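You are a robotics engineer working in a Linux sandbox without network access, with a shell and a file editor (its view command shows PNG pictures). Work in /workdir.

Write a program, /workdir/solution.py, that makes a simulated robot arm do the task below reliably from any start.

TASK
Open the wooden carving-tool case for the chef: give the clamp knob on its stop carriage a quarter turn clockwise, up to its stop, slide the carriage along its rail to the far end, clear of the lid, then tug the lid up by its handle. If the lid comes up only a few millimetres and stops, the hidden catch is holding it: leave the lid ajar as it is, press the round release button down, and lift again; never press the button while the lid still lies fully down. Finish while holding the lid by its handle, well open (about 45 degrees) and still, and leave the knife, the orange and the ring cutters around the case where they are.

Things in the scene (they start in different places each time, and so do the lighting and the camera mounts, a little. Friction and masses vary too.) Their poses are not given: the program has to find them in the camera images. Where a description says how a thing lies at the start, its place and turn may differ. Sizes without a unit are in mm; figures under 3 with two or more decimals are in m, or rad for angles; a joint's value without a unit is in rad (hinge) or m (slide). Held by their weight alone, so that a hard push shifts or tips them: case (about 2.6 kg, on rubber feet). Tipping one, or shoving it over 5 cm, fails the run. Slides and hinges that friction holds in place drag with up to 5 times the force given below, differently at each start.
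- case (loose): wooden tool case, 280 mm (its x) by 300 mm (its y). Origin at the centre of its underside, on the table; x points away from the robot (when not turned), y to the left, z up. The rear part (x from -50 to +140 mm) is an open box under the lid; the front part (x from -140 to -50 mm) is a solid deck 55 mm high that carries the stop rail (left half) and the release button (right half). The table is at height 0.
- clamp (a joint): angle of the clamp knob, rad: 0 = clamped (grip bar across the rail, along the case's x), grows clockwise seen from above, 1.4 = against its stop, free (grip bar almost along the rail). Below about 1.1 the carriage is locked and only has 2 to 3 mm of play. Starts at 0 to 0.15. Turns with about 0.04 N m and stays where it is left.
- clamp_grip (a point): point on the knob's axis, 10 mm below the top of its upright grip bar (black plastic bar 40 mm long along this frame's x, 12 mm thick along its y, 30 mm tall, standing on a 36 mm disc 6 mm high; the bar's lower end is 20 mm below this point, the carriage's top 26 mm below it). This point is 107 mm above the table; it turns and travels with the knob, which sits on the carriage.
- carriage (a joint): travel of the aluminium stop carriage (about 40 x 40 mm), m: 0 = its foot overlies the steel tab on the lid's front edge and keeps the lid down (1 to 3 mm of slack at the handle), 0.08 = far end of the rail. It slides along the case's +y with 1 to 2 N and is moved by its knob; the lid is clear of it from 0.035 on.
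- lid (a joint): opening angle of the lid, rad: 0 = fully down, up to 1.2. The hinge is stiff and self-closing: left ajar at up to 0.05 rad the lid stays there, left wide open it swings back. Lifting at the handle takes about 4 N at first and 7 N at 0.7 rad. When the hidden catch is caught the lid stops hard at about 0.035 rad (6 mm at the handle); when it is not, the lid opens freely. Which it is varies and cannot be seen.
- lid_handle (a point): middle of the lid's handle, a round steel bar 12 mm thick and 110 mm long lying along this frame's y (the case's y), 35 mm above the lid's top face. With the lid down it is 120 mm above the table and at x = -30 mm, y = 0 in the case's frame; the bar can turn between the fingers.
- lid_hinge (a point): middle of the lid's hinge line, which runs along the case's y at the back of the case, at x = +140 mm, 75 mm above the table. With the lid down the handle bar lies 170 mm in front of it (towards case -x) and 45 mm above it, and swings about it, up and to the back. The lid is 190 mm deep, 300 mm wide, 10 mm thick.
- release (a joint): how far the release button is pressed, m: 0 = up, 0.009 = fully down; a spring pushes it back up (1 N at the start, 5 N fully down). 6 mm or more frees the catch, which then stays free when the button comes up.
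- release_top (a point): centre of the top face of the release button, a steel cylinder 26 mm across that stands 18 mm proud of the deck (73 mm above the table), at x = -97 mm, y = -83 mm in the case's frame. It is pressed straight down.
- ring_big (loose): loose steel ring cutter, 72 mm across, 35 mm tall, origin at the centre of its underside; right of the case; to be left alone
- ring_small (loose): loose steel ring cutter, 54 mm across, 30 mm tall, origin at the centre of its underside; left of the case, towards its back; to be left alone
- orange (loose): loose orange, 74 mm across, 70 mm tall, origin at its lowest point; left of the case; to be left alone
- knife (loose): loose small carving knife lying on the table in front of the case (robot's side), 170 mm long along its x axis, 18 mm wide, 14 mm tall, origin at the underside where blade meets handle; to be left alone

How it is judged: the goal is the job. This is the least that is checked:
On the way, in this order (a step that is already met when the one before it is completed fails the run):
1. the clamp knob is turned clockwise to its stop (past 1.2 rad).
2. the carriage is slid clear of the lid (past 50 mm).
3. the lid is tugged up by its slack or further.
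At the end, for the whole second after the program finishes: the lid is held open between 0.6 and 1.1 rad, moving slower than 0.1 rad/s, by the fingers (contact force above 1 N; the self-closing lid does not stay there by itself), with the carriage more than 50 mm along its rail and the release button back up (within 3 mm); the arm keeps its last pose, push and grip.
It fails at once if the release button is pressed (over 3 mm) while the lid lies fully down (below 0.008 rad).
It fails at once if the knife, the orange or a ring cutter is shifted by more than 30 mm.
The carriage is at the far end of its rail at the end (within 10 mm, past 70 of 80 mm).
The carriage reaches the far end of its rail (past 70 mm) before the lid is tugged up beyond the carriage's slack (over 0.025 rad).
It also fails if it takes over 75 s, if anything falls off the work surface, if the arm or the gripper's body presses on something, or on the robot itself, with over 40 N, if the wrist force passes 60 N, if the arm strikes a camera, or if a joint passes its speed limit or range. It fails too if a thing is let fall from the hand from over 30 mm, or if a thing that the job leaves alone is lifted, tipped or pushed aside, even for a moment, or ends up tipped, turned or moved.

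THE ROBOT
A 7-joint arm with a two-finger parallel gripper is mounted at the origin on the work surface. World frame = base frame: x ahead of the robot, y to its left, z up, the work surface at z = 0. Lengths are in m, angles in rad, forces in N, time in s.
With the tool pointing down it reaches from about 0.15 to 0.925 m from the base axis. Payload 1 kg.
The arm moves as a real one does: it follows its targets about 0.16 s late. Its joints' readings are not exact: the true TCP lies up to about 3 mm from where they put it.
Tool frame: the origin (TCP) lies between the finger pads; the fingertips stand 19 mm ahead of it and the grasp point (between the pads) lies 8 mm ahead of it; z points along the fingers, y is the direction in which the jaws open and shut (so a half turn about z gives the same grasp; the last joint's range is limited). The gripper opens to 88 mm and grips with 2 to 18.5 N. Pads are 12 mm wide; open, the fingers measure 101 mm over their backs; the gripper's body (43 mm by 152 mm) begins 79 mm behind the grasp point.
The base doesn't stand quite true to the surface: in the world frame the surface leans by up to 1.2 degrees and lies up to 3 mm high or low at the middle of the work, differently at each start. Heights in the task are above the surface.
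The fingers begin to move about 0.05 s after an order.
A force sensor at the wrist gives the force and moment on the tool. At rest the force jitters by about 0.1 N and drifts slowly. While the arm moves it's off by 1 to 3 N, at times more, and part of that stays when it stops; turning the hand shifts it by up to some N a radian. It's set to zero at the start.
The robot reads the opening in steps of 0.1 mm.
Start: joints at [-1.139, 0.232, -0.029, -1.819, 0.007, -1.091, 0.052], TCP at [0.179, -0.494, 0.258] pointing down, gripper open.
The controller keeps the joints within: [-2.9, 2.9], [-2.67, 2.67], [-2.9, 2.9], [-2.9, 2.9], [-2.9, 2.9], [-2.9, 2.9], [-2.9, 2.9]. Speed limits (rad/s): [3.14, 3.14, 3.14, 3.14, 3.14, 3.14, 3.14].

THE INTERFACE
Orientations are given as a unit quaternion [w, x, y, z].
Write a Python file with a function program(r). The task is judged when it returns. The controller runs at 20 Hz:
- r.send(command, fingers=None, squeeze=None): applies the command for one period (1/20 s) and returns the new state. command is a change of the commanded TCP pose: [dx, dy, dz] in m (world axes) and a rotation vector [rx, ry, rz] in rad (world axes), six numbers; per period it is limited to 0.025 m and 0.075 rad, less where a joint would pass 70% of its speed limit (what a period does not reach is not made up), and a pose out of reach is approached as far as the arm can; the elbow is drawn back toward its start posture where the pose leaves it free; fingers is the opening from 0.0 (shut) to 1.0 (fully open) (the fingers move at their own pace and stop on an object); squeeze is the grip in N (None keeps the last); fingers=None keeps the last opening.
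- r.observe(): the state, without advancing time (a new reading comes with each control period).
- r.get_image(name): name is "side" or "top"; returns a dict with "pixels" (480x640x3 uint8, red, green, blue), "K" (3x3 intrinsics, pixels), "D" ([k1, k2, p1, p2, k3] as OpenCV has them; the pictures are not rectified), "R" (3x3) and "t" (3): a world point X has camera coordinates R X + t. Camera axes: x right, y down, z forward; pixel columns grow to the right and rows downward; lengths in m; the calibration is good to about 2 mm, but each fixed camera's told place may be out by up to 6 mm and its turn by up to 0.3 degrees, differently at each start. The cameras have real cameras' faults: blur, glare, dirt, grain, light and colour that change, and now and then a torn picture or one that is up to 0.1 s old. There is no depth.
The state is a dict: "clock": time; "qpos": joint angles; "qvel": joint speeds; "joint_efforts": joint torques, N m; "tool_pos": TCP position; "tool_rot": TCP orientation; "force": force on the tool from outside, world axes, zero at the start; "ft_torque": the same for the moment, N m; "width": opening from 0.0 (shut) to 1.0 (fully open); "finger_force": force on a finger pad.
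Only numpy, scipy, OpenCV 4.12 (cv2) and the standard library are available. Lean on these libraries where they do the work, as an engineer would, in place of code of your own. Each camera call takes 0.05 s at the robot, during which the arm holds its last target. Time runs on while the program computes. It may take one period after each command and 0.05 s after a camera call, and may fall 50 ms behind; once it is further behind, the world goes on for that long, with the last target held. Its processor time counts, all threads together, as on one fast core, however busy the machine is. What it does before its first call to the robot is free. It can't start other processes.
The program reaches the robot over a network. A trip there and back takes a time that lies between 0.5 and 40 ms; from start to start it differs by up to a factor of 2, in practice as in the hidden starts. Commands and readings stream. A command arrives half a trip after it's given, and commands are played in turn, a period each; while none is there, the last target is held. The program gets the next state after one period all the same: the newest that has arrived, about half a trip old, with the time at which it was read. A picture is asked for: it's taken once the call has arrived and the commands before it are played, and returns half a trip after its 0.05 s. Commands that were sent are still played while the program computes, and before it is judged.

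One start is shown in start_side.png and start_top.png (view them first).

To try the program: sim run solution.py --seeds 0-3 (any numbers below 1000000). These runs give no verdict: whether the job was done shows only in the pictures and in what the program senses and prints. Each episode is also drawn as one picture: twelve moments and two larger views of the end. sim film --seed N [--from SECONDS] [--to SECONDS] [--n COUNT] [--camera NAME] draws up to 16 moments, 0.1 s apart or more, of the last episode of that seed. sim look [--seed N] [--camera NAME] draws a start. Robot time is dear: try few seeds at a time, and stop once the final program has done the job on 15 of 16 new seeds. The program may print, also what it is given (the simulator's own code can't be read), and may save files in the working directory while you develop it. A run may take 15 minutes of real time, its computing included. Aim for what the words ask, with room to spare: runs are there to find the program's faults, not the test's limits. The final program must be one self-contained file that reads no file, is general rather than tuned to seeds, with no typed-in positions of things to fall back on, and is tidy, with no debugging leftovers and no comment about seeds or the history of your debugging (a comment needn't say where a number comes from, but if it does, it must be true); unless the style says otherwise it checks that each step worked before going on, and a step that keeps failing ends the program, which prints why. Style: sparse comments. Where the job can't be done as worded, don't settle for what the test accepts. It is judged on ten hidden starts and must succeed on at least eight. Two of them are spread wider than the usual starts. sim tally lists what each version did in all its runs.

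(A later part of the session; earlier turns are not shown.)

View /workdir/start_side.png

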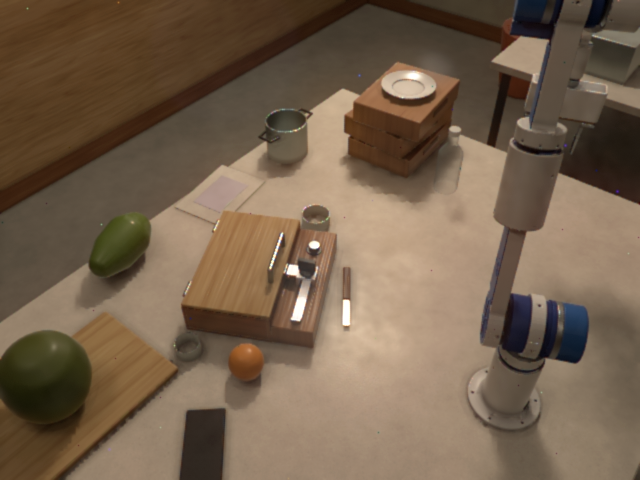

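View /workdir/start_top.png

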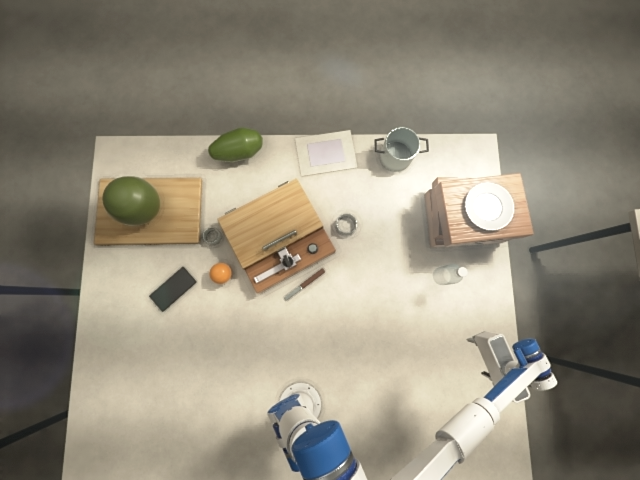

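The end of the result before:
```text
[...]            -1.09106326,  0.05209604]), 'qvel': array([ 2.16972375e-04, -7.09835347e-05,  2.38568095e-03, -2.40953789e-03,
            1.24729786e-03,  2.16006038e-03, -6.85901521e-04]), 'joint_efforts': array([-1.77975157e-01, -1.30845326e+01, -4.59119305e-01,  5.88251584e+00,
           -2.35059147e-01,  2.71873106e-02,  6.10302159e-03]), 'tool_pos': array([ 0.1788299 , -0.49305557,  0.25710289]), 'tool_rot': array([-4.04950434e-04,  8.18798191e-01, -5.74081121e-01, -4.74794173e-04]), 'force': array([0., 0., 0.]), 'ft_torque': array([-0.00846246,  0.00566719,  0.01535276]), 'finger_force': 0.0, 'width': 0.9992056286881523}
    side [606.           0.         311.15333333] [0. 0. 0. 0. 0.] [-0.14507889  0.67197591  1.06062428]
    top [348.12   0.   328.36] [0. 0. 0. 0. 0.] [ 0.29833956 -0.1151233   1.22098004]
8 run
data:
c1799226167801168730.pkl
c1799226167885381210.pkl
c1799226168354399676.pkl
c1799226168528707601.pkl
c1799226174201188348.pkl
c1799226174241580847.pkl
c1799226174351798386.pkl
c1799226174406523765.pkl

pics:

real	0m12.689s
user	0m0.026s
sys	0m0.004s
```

```bash
cd /workdir/data; mv *7885381210.pkl s0.pkl; mv *8354399676.pkl s1.pkl; mv *7801168730.pkl s2.pkl; mv *8528707601.pkl s3.pkl; mv *4351798386.pkl s4.pkl; mv *4201188348.pkl s5.pkl; mv *4241580847.pkl s6.pkl; mv *4406523765.pkl s7.pkl; cd ..; python3 -c "
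import cv2,pickle,numpy as np
for c in('top','side'):
  ims=[pickle.load(open(f'data/s{i}.pkl','rb'))[c][0]['pixels'][:,:,::-1] for i in range(8)]
  ims.append(cv2.imread(f'start_{c}.png'))
  cv2.imwrite(c+'.png',np.vstack([np.hstack(ims[i:i+3]) for i in(0,3,6)]))
"
```

View /workdir/top.png

View /workdir/side.png

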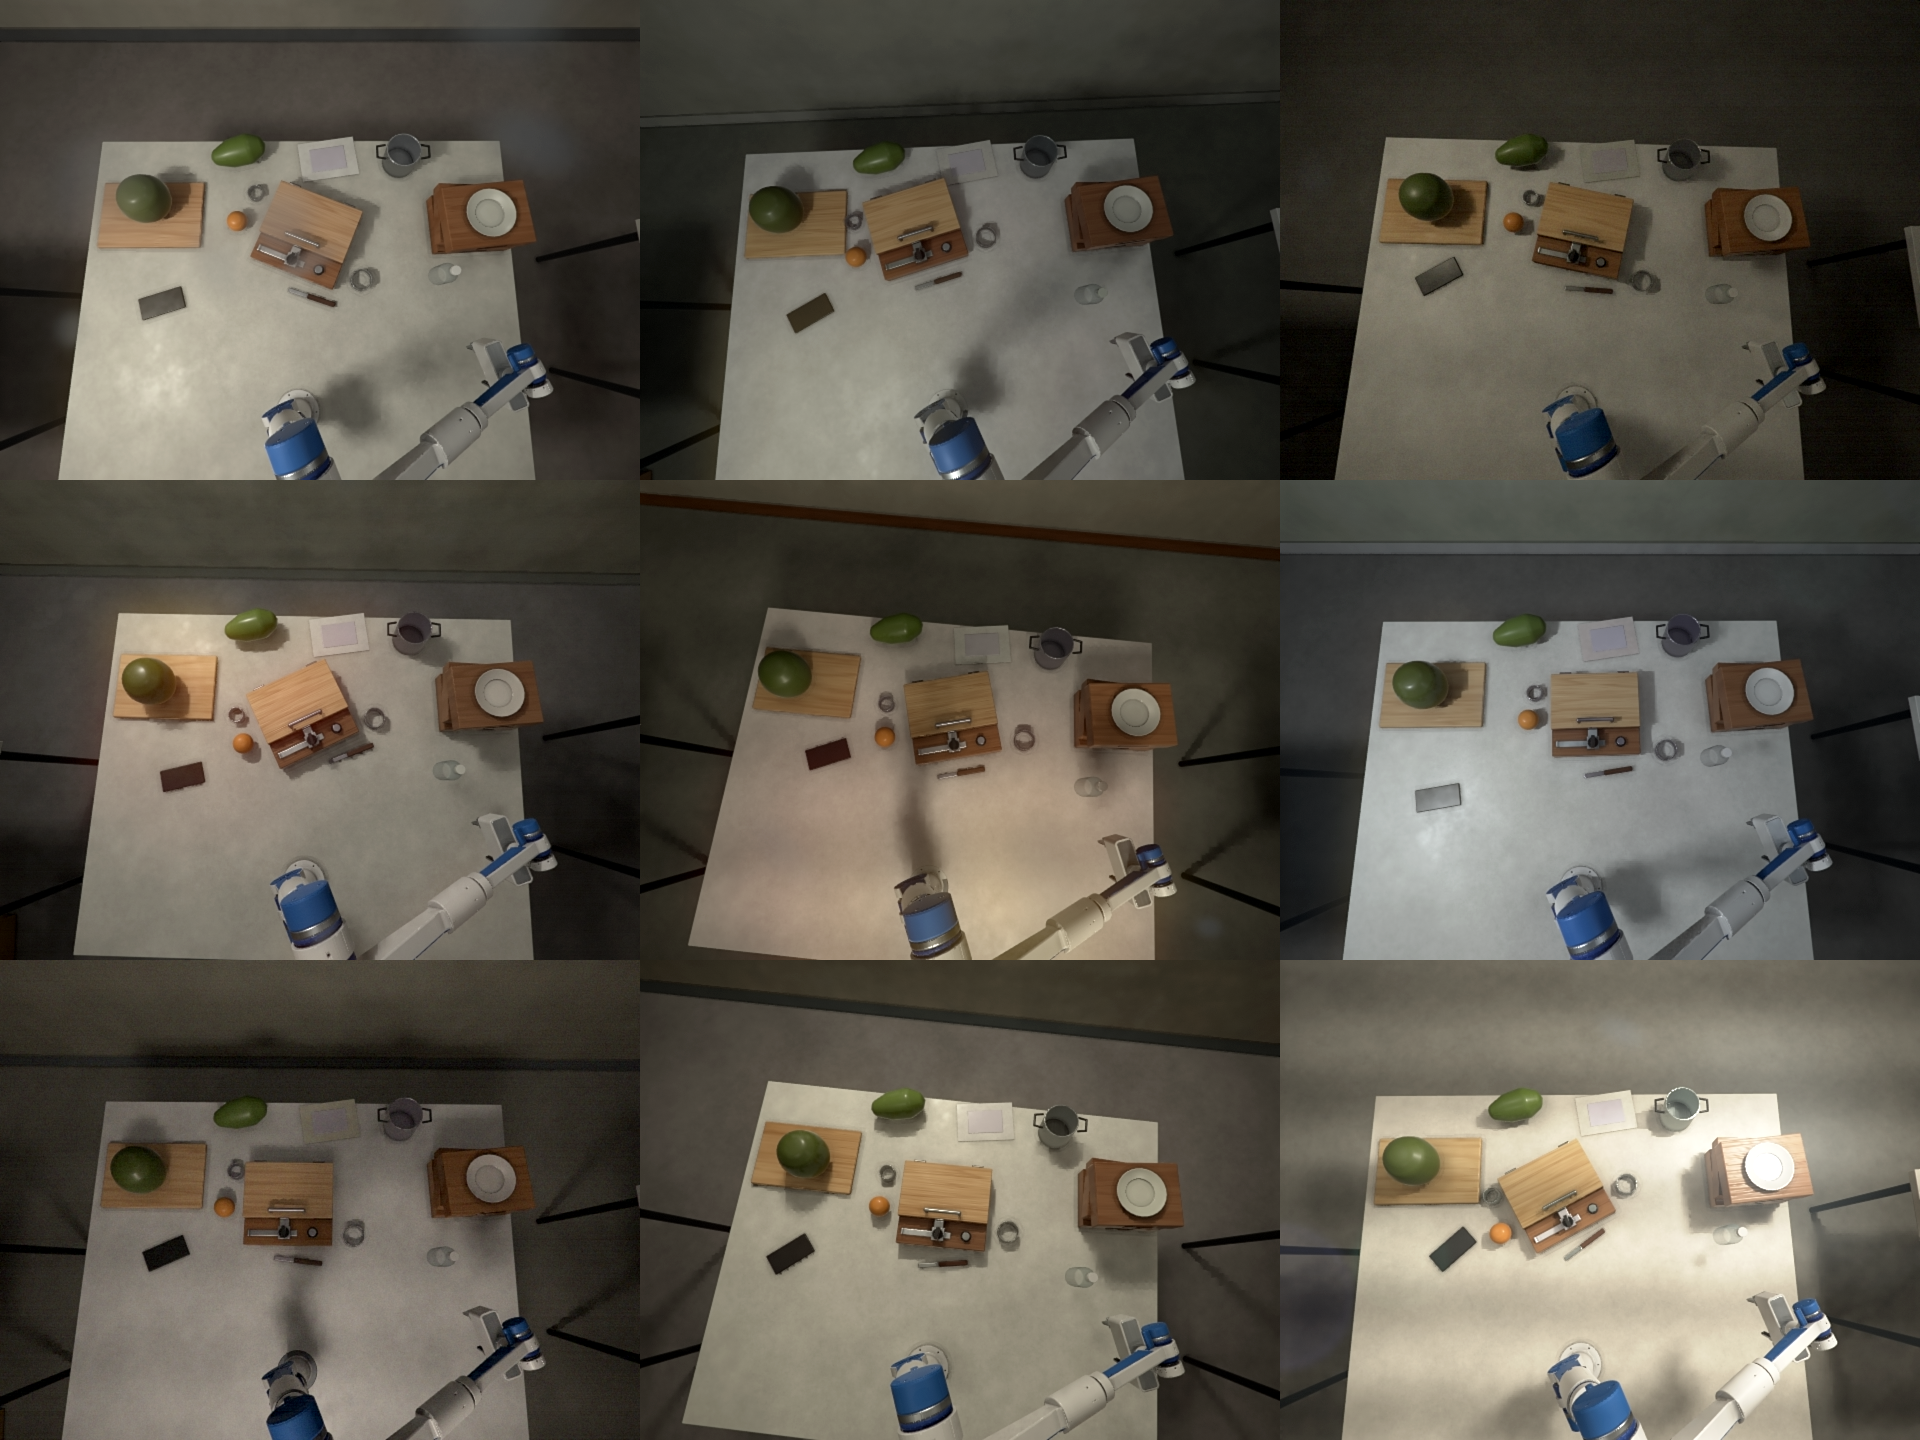

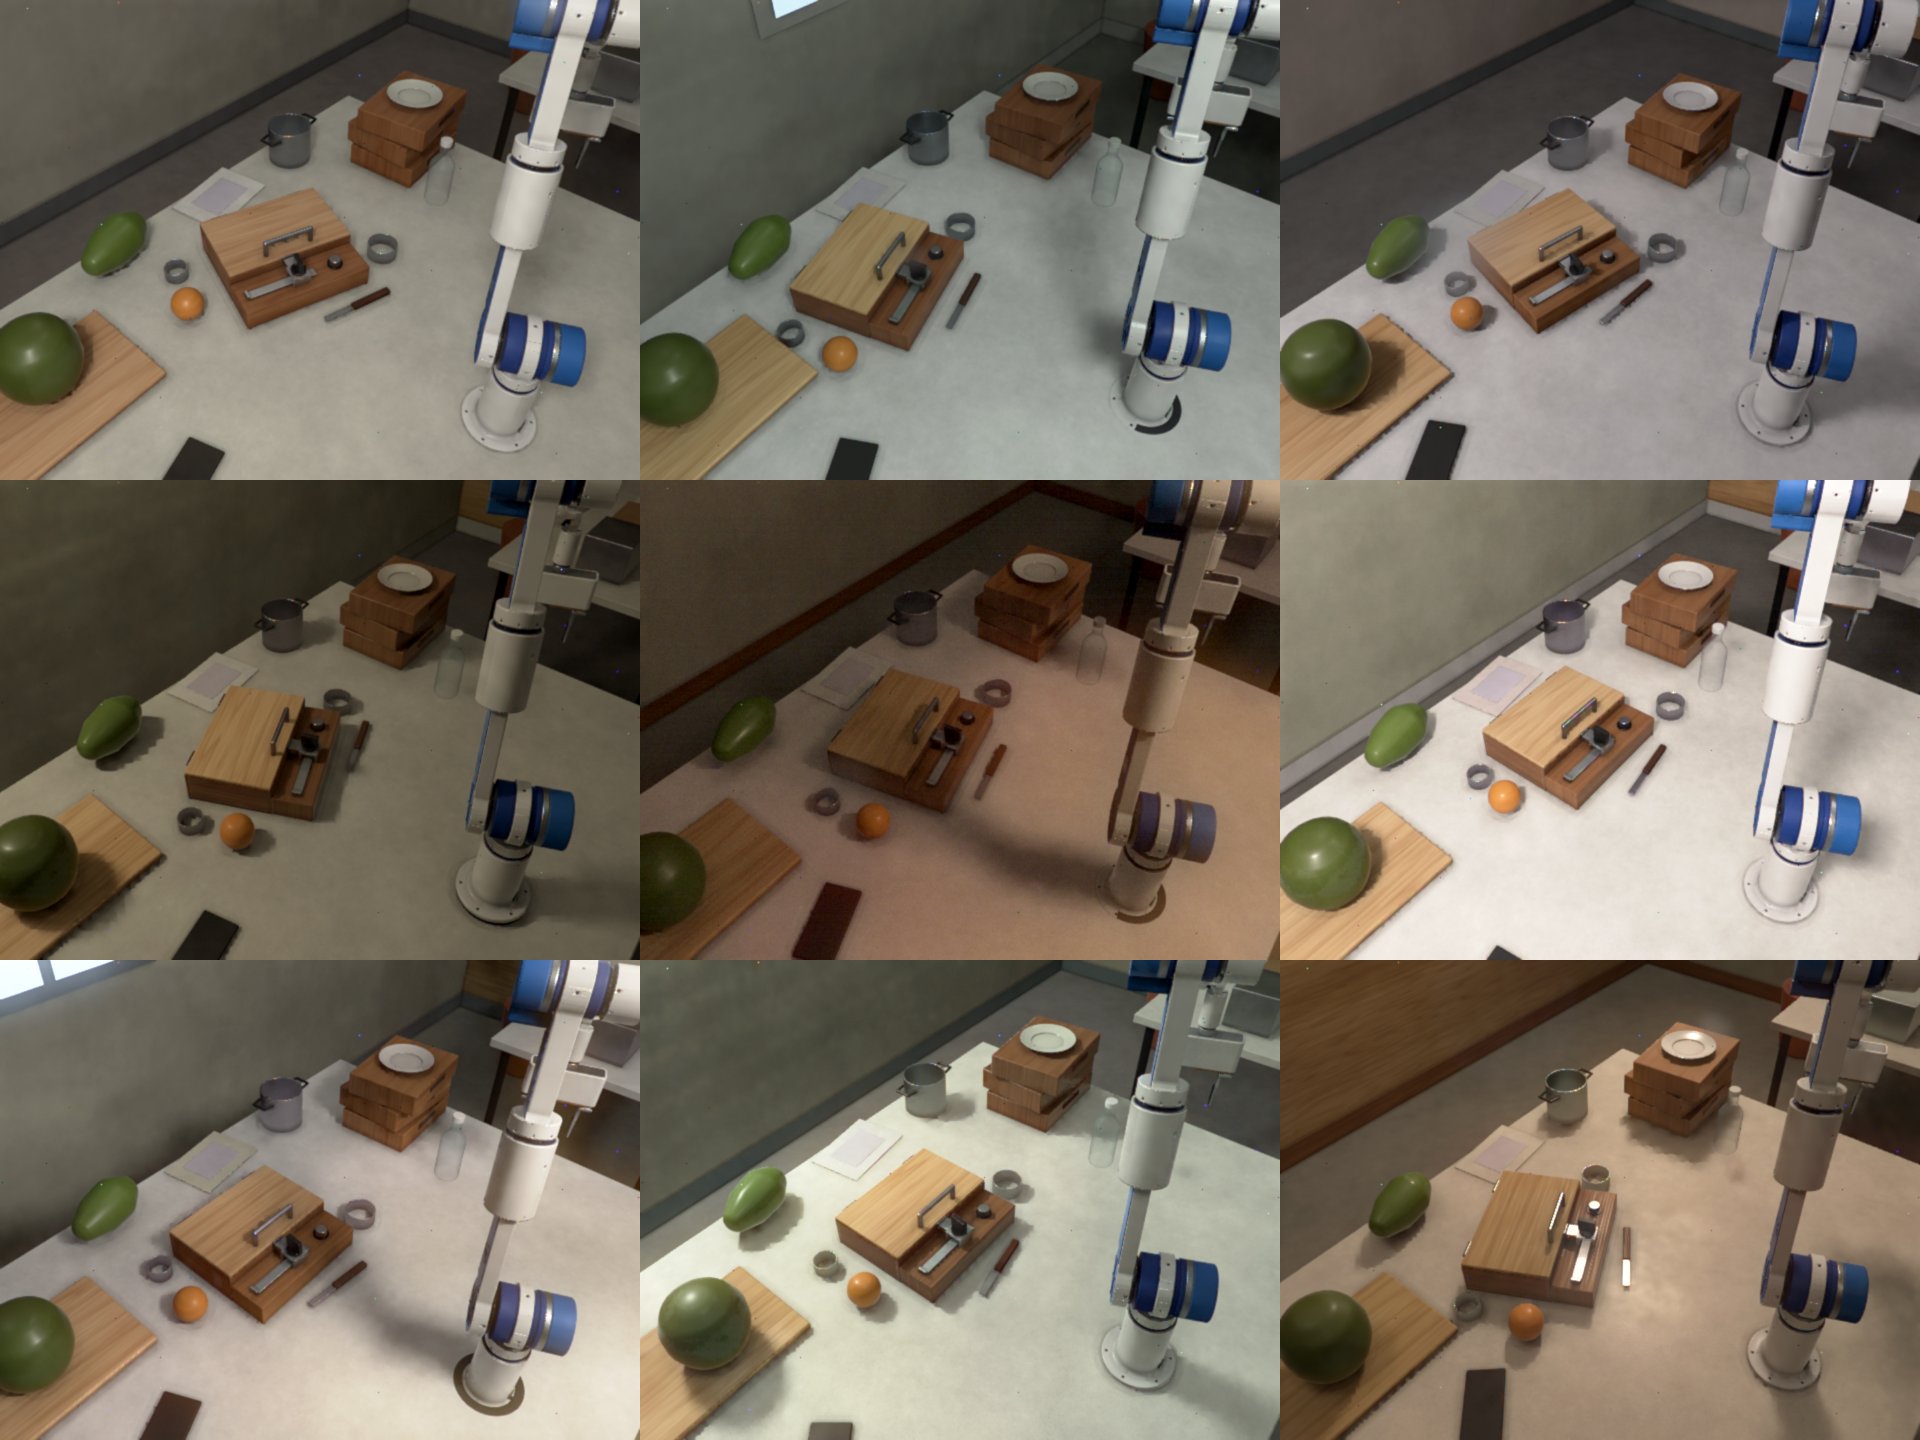

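```bash
cd /workdir; cat > vis.py <<'E'
import cv2
import numpy as np
from scipy.optimize import least_squares
from scipy.spatial.transform import Rotation

# Case frame, m.
HALF_WIDTH, FRONT, SEAM, BACK = 0.150, -0.140, -0.050, 0.140
DECK_TOP, LID_TOP = 0.055, 0.085


def turn_z(angle):
    return Rotation.from_rotvec([0.0, 0.0, angle]).as_matrix()


class View:
    """Median of a few pictures from one camera, as brightness and two colour ratios."""

    def __init__(self, shots):
        self.K, self.D, self.R, self.t = (np.asarray(shots[0][k], float) for k in "KDRt")
        self.eye = -self.R.T @ self.t
        self.rgb = np.median([s["pixels"] for s in shots], axis=0).astype(np.float32)
        red, green, blue = cv2.split(np.log(cv2.GaussianBlur(self.rgb, (0, 0), 0.7) + 8.0))
        self.features = cv2.merge([0.5 * (red + green) * 0.7, red - blue, 2.0 * (red - green)])

    def project(self, points):
        c = points @ self.R.T + self.t
        x, y = c[..., 0] / c[..., 2], c[..., 1] / c[..., 2]
        k1, k2, p1, p2, k3 = self.D
        rr = x * x + y * y
        gain = 1 + rr * (k1 + rr * (k2 + rr * k3))
        u = x * gain + 2 * p1 * x * y + p2 * (rr + 2 * x * x)
        v = y * gain + 2 * p2 * x * y + p1 * (rr + 2 * y * y)
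        return np.stack([u, v], -1) * self.K[[0, 1], [0, 1]] + self.K[:2, 2]

    def sample(self, pixels):
        return cv2.remap(self.features, pixels.astype(np.float32), None, cv2.INTER_LINEAR,
                         borderMode=cv2.BORDER_REPLICATE)


def rough_poses(top, count=5):
    """Best matches (x, y, yaw) of a lid-and-deck pattern in the overhead picture."""
    cell, half = 0.005, 42
    xs, ys = np.arange(-0.05, 1.1, cell), np.arange(-0.75, 0.75, cell)
    gx, gy = np.meshgrid(xs, ys, indexing="ij")
    plan = top.sample(top.project(np.dstack([gx, gy, np.full_like(gx, 0.07)])))
    light, wood = plan[..., 0].copy(), plan[..., 1] + plan[..., 2]
    u, v = np.mgrid[-half:half + 1, -half:half + 1] * cell
    found = []
    for yaw in np.radians(np.arange(-90, 91, 5)):
        x, y = u * np.cos(yaw) + v * np.sin(yaw), v * np.cos(yaw) - u * np.sin(yaw)
        edge = np.maximum(abs(x) - BACK, abs(y) - HALF_WIDTH)
        inside, rim = edge < 0, (edge >= 0) & (edge < 0.03)
        lid, deck = inside & (x > SEAM), inside & (x <= SEAM)
        outline = (lid / lid.sum() + deck / deck.sum()) / 2 - rim / rim.sum()
        step = lid / lid.sum() - deck / deck.sum()
        a = cv2.matchTemplate(wood, outline.astype(np.float32), cv2.TM_CCORR)
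        b = cv2.matchTemplate(light, step.astype(np.float32), cv2.TM_CCORR)
        score = a + 0.7 * np.minimum(b, 0.3)
        for _ in range(3):
            _, best, _, (j, i) = cv2.minMaxLoc(score)
            found.append((best, xs[i + half], ys[j + half], yaw))
            cv2.circle(score, (j, i), 30, -9.0, -1)
    poses = []
    for _, *pose in sorted(found, reverse=True):
        if all(np.hypot(pose[0] - p[0], pose[1] - p[1]) > 0.05 or abs(pose[2] - p[2]) > 0.3 for p in poses):
            poses.append(pose)
    return poses[:count]


def case_edges(eye):
    """Short pieces (n, 2, 3) of the case's edges that show from eye, given in the case frame."""
    w = HALF_WIDTH
    lines = [((BACK, -w, LID_TOP), (BACK, w, LID_TOP)), ((SEAM, -w, LID_TOP), (SEAM, w, LID_TOP))]
    lines.append(((FRONT, -w, DECK_TOP), (FRONT, w, DECK_TOP)))
    for y in (-w, w):
        lines += [((SEAM, y, LID_TOP), (BACK, y, LID_TOP)), ((FRONT, y, DECK_TOP), (SEAM, y, DECK_TOP))]
        if eye[1] / y > 3:
            lines.append(((FRONT, y, 0.002), (BACK, y, 0.002)))
    if eye[0] < 3 * FRONT:
        lines.append(((FRONT, -w, 0.002), (FRONT, w, 0.002)))
    pieces = []
    for a, b in np.array(lines):
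        knots = np.linspace(a, b, round(np.linalg.norm(b - a) / 0.03) + 1)
        pieces += zip(knots[:-1], knots[1:])
    return np.array(pieces)


def find_edges(view, ends, reach):
    """Strongest step across each projected piece: its pixel, normal and strength."""
    along = ends[:, 1] - ends[:, 0]
    normal = along[:, ::-1] * [1, -1] / np.linalg.norm(along, axis=1, keepdims=True)
    offsets = np.arange(-reach - 0.5, reach + 0.51, 0.25)
    base = ends[:, None, 0] + np.linspace(0.1, 0.9, 8)[:, None] * along[:, None]
    grid = base[:, :, None] + offsets[:, None] * normal[:, None, None]
    profile = view.sample(grid.reshape(-1, len(offsets), 2)).reshape(len(ends), 8, -1, 3).mean(1)
    slope = np.linalg.norm(profile[:, 4:] - profile[:, :-4], axis=2)
    shift = offsets[2:-2][np.argmax(slope * np.exp(-0.3 * (offsets[2:-2] / reach) ** 2), axis=1)]
    return ends.mean(1) + shift[:, None] * normal, normal, slope.max(1)


def fit_case(views, rough):
    """Refine a pose on the edges in all views; each camera may be a little out of place."""
    def place(p, k, points):
        rot = Rotation.from_rotvec([p[4], p[5], 0]).as_matrix() @ turn_z(p[2])
        return points @ rot.T + [p[0], p[1], p[3]] + p[6 + 3 * k:9 + 3 * k]

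    def misses(p):
        return [((view.project(place(p, k, pieces[k].mean(1))) - seen[k][0]) * seen[k][1]).sum(1)
                for k, view in enumerate(views)]

    def cost(p):
        miss = np.concatenate(misses(p))
        return np.r_[miss / np.sqrt(1 + (miss / (0.3 * reach)) ** 2) / 0.8, p[3:] / spread]

    spread = np.r_[0.003, 0.01, 0.01, [0.004] * 3 * len(views)]
    p = np.r_[rough, np.zeros(len(spread))]
    pieces = [case_edges((v.eye - [p[0], p[1], 0]) @ turn_z(p[2])) for v in views]
    for reach in (8, 5, 3, 2):
        seen = [find_edges(v, v.project(place(p, k, pieces[k])), reach) for k, v in enumerate(views)]
        p = least_squares(cost, p, x_scale=0.01, max_nfev=12).x
    quality = min(np.mean((abs(m) < 1.0) & (s[2] > 0.04)) for m, s in zip(misses(p), seen))
    return p, quality, place
E
cat > tv.py <<'E'
import pickle,time,glob,sys
from vis import *
rows=[];acc={}
for fn in sorted(glob.glob('data/s*.pkl')):
    d=pickle.load(open(fn,'rb'));t=time.process_time()
    vs=[View(d['top']),View(d['side'])]
    rp=rough_poses(vs[0]);t1=time.process_time()-t
    fits=[fit_case(vs,q) for q in rp]
    p,q,place=max(fits,key=lambda f:f[1])
    print(fn,np.round(rp[0],3),np.round(p,4),np.round([f[1] for f in fits],2),round(t1,2),round(time.process_time()-t,2))
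    row=[]
    for k,v in enumerate(vs):
        c=v.project(place(p,k,np.array([0,0,.05])));h=70 if k==0 else 110
        x0,y0=(c-h).astype(int);s=440/(2*h)
        im=cv2.resize(v.rgb[y0:y0+2*h,x0:x0+2*h,::-1],(440,440),interpolation=cv2.INTER_CUBIC).clip(0,255).astype('uint8')
        for e in v.project(place(p,k,case_edges((v.eye-[p[0],p[1],0])@turn_z(p[2])))).mean(1):
            cv2.circle(im,tuple(np.round((e-[x0,y0]+.5)*s-.5).astype(int).tolist()),2,(0,255,0),-1)
        row.append(im)
        for z in (.061,.073,.087,.117):
            gx,gy=np.meshgrid(np.arange(0,-.16,-.0004),np.arange(.16,-.16,-.0004),indexing='ij')
            acc.setdefault((k,z),[]).append(cv2.remap(v.rgb,v.project(place(p,k,np.dstack([gx,gy,gx*0+z]))).astype('f4'),None,cv2.INTER_CUBIC))
    rows.append(np.hstack(row))
cv2.imwrite('z.png',np.vstack([np.hstack(rows[i:i+2]) for i in range(0,8,2)]))
out=[]
for z in (.061,.073,.087,.117):
    r=[]
    for k in(0,1):
        im=(np.mean(acc[k,z],0)*1.5).clip(0,255).astype('uint8')[:,:,::-1].copy()
        im[::50,::4]=(0,255,0);im[::4,::50]=(0,255,0);r.append(im)
    out.append(np.hstack(r))
cv2.imwrite('z2.png',np.vstack(out))
E
OMP_NUM_THREADS=1 python3 tv.py
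```

View /workdir/z.png

View /workdir/z2.png

```text
data/s0.pkl [ 0.62  -0.455  1.571] [ 0.5761 -0.0246 -0.3819 -0.0011  0.002  -0.0108  0.0048 -0.001   0.0028
 -0.0048  0.001  -0.0048] [0.12 0.24 0.1  0.11 0.66] 0.08 0.42
data/s1.pkl [0.605 0.095 0.262] [ 0.6071  0.093   0.2693 -0.002   0.0055  0.0058 -0.0024  0.0047  0.0008
  0.0024 -0.0047 -0.0044] [0.79 0.18 0.12 0.24 0.14] 0.08 0.42
data/s2.pkl [ 0.595 -0.01  -0.175] [ 5.977e-01 -7.600e-03 -1.911e-01 -1.000e-04  4.000e-03 -4.600e-03
 -2.800e-03 -3.000e-03  2.300e-03  2.800e-03  3.000e-03 -2.600e-03] [0.79 0.21 0.17 0.09 0.16] 0.07 0.4
data/s3.pkl [0.56  0.015 0.436] [ 5.599e-01  1.700e-02  4.646e-01 -1.000e-04  6.600e-03 -8.400e-03
 -9.000e-04 -5.000e-04  3.000e-04  9.000e-04  5.000e-04 -4.000e-04] [0.81 0.14 0.18 0.25 0.19] 0.07 0.4
data/s4.pkl [ 0.565 -0.02   0.262] [ 0.5687 -0.0214  0.2698 -0.0032  0.      0.0026 -0.002  -0.0009 -0.0011
  0.002   0.0009 -0.0046] [0.87 0.21 0.23 0.23 0.17] 0.07 0.39
data/s5.pkl [ 0.57  -0.055  0.   ] [ 0.5732 -0.0508  0.0098 -0.0023  0.0041 -0.002  -0.0015 -0.0013 -0.0018
  0.0015  0.0013 -0.0024] [0.66 0.16 0.07 0.21 0.23] 0.08 0.4
data/s6.pkl [0.55  0.035 0.   ] [ 5.544e-01  3.470e-02 -1.200e-03 -7.000e-04  2.900e-03 -6.000e-03
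 -4.000e-03  3.000e-04 -3.000e-04  4.000e-03 -3.000e-04 -1.000e-03] [0.76 0.18 0.17 0.12 0.14] 0.07 0.4
data/s7.pkl [0.525 0.005 0.087] [ 5.303e-01  5.700e-03  1.420e-02 -1.500e-03  8.700e-03 -9.400e-03
 -3.400e-03 -1.300e-03 -2.000e-04  3.400e-03  1.300e-03 -2.400e-03] [0.96 0.22 0.12 0.25 0.35] 0.07 0.39
```

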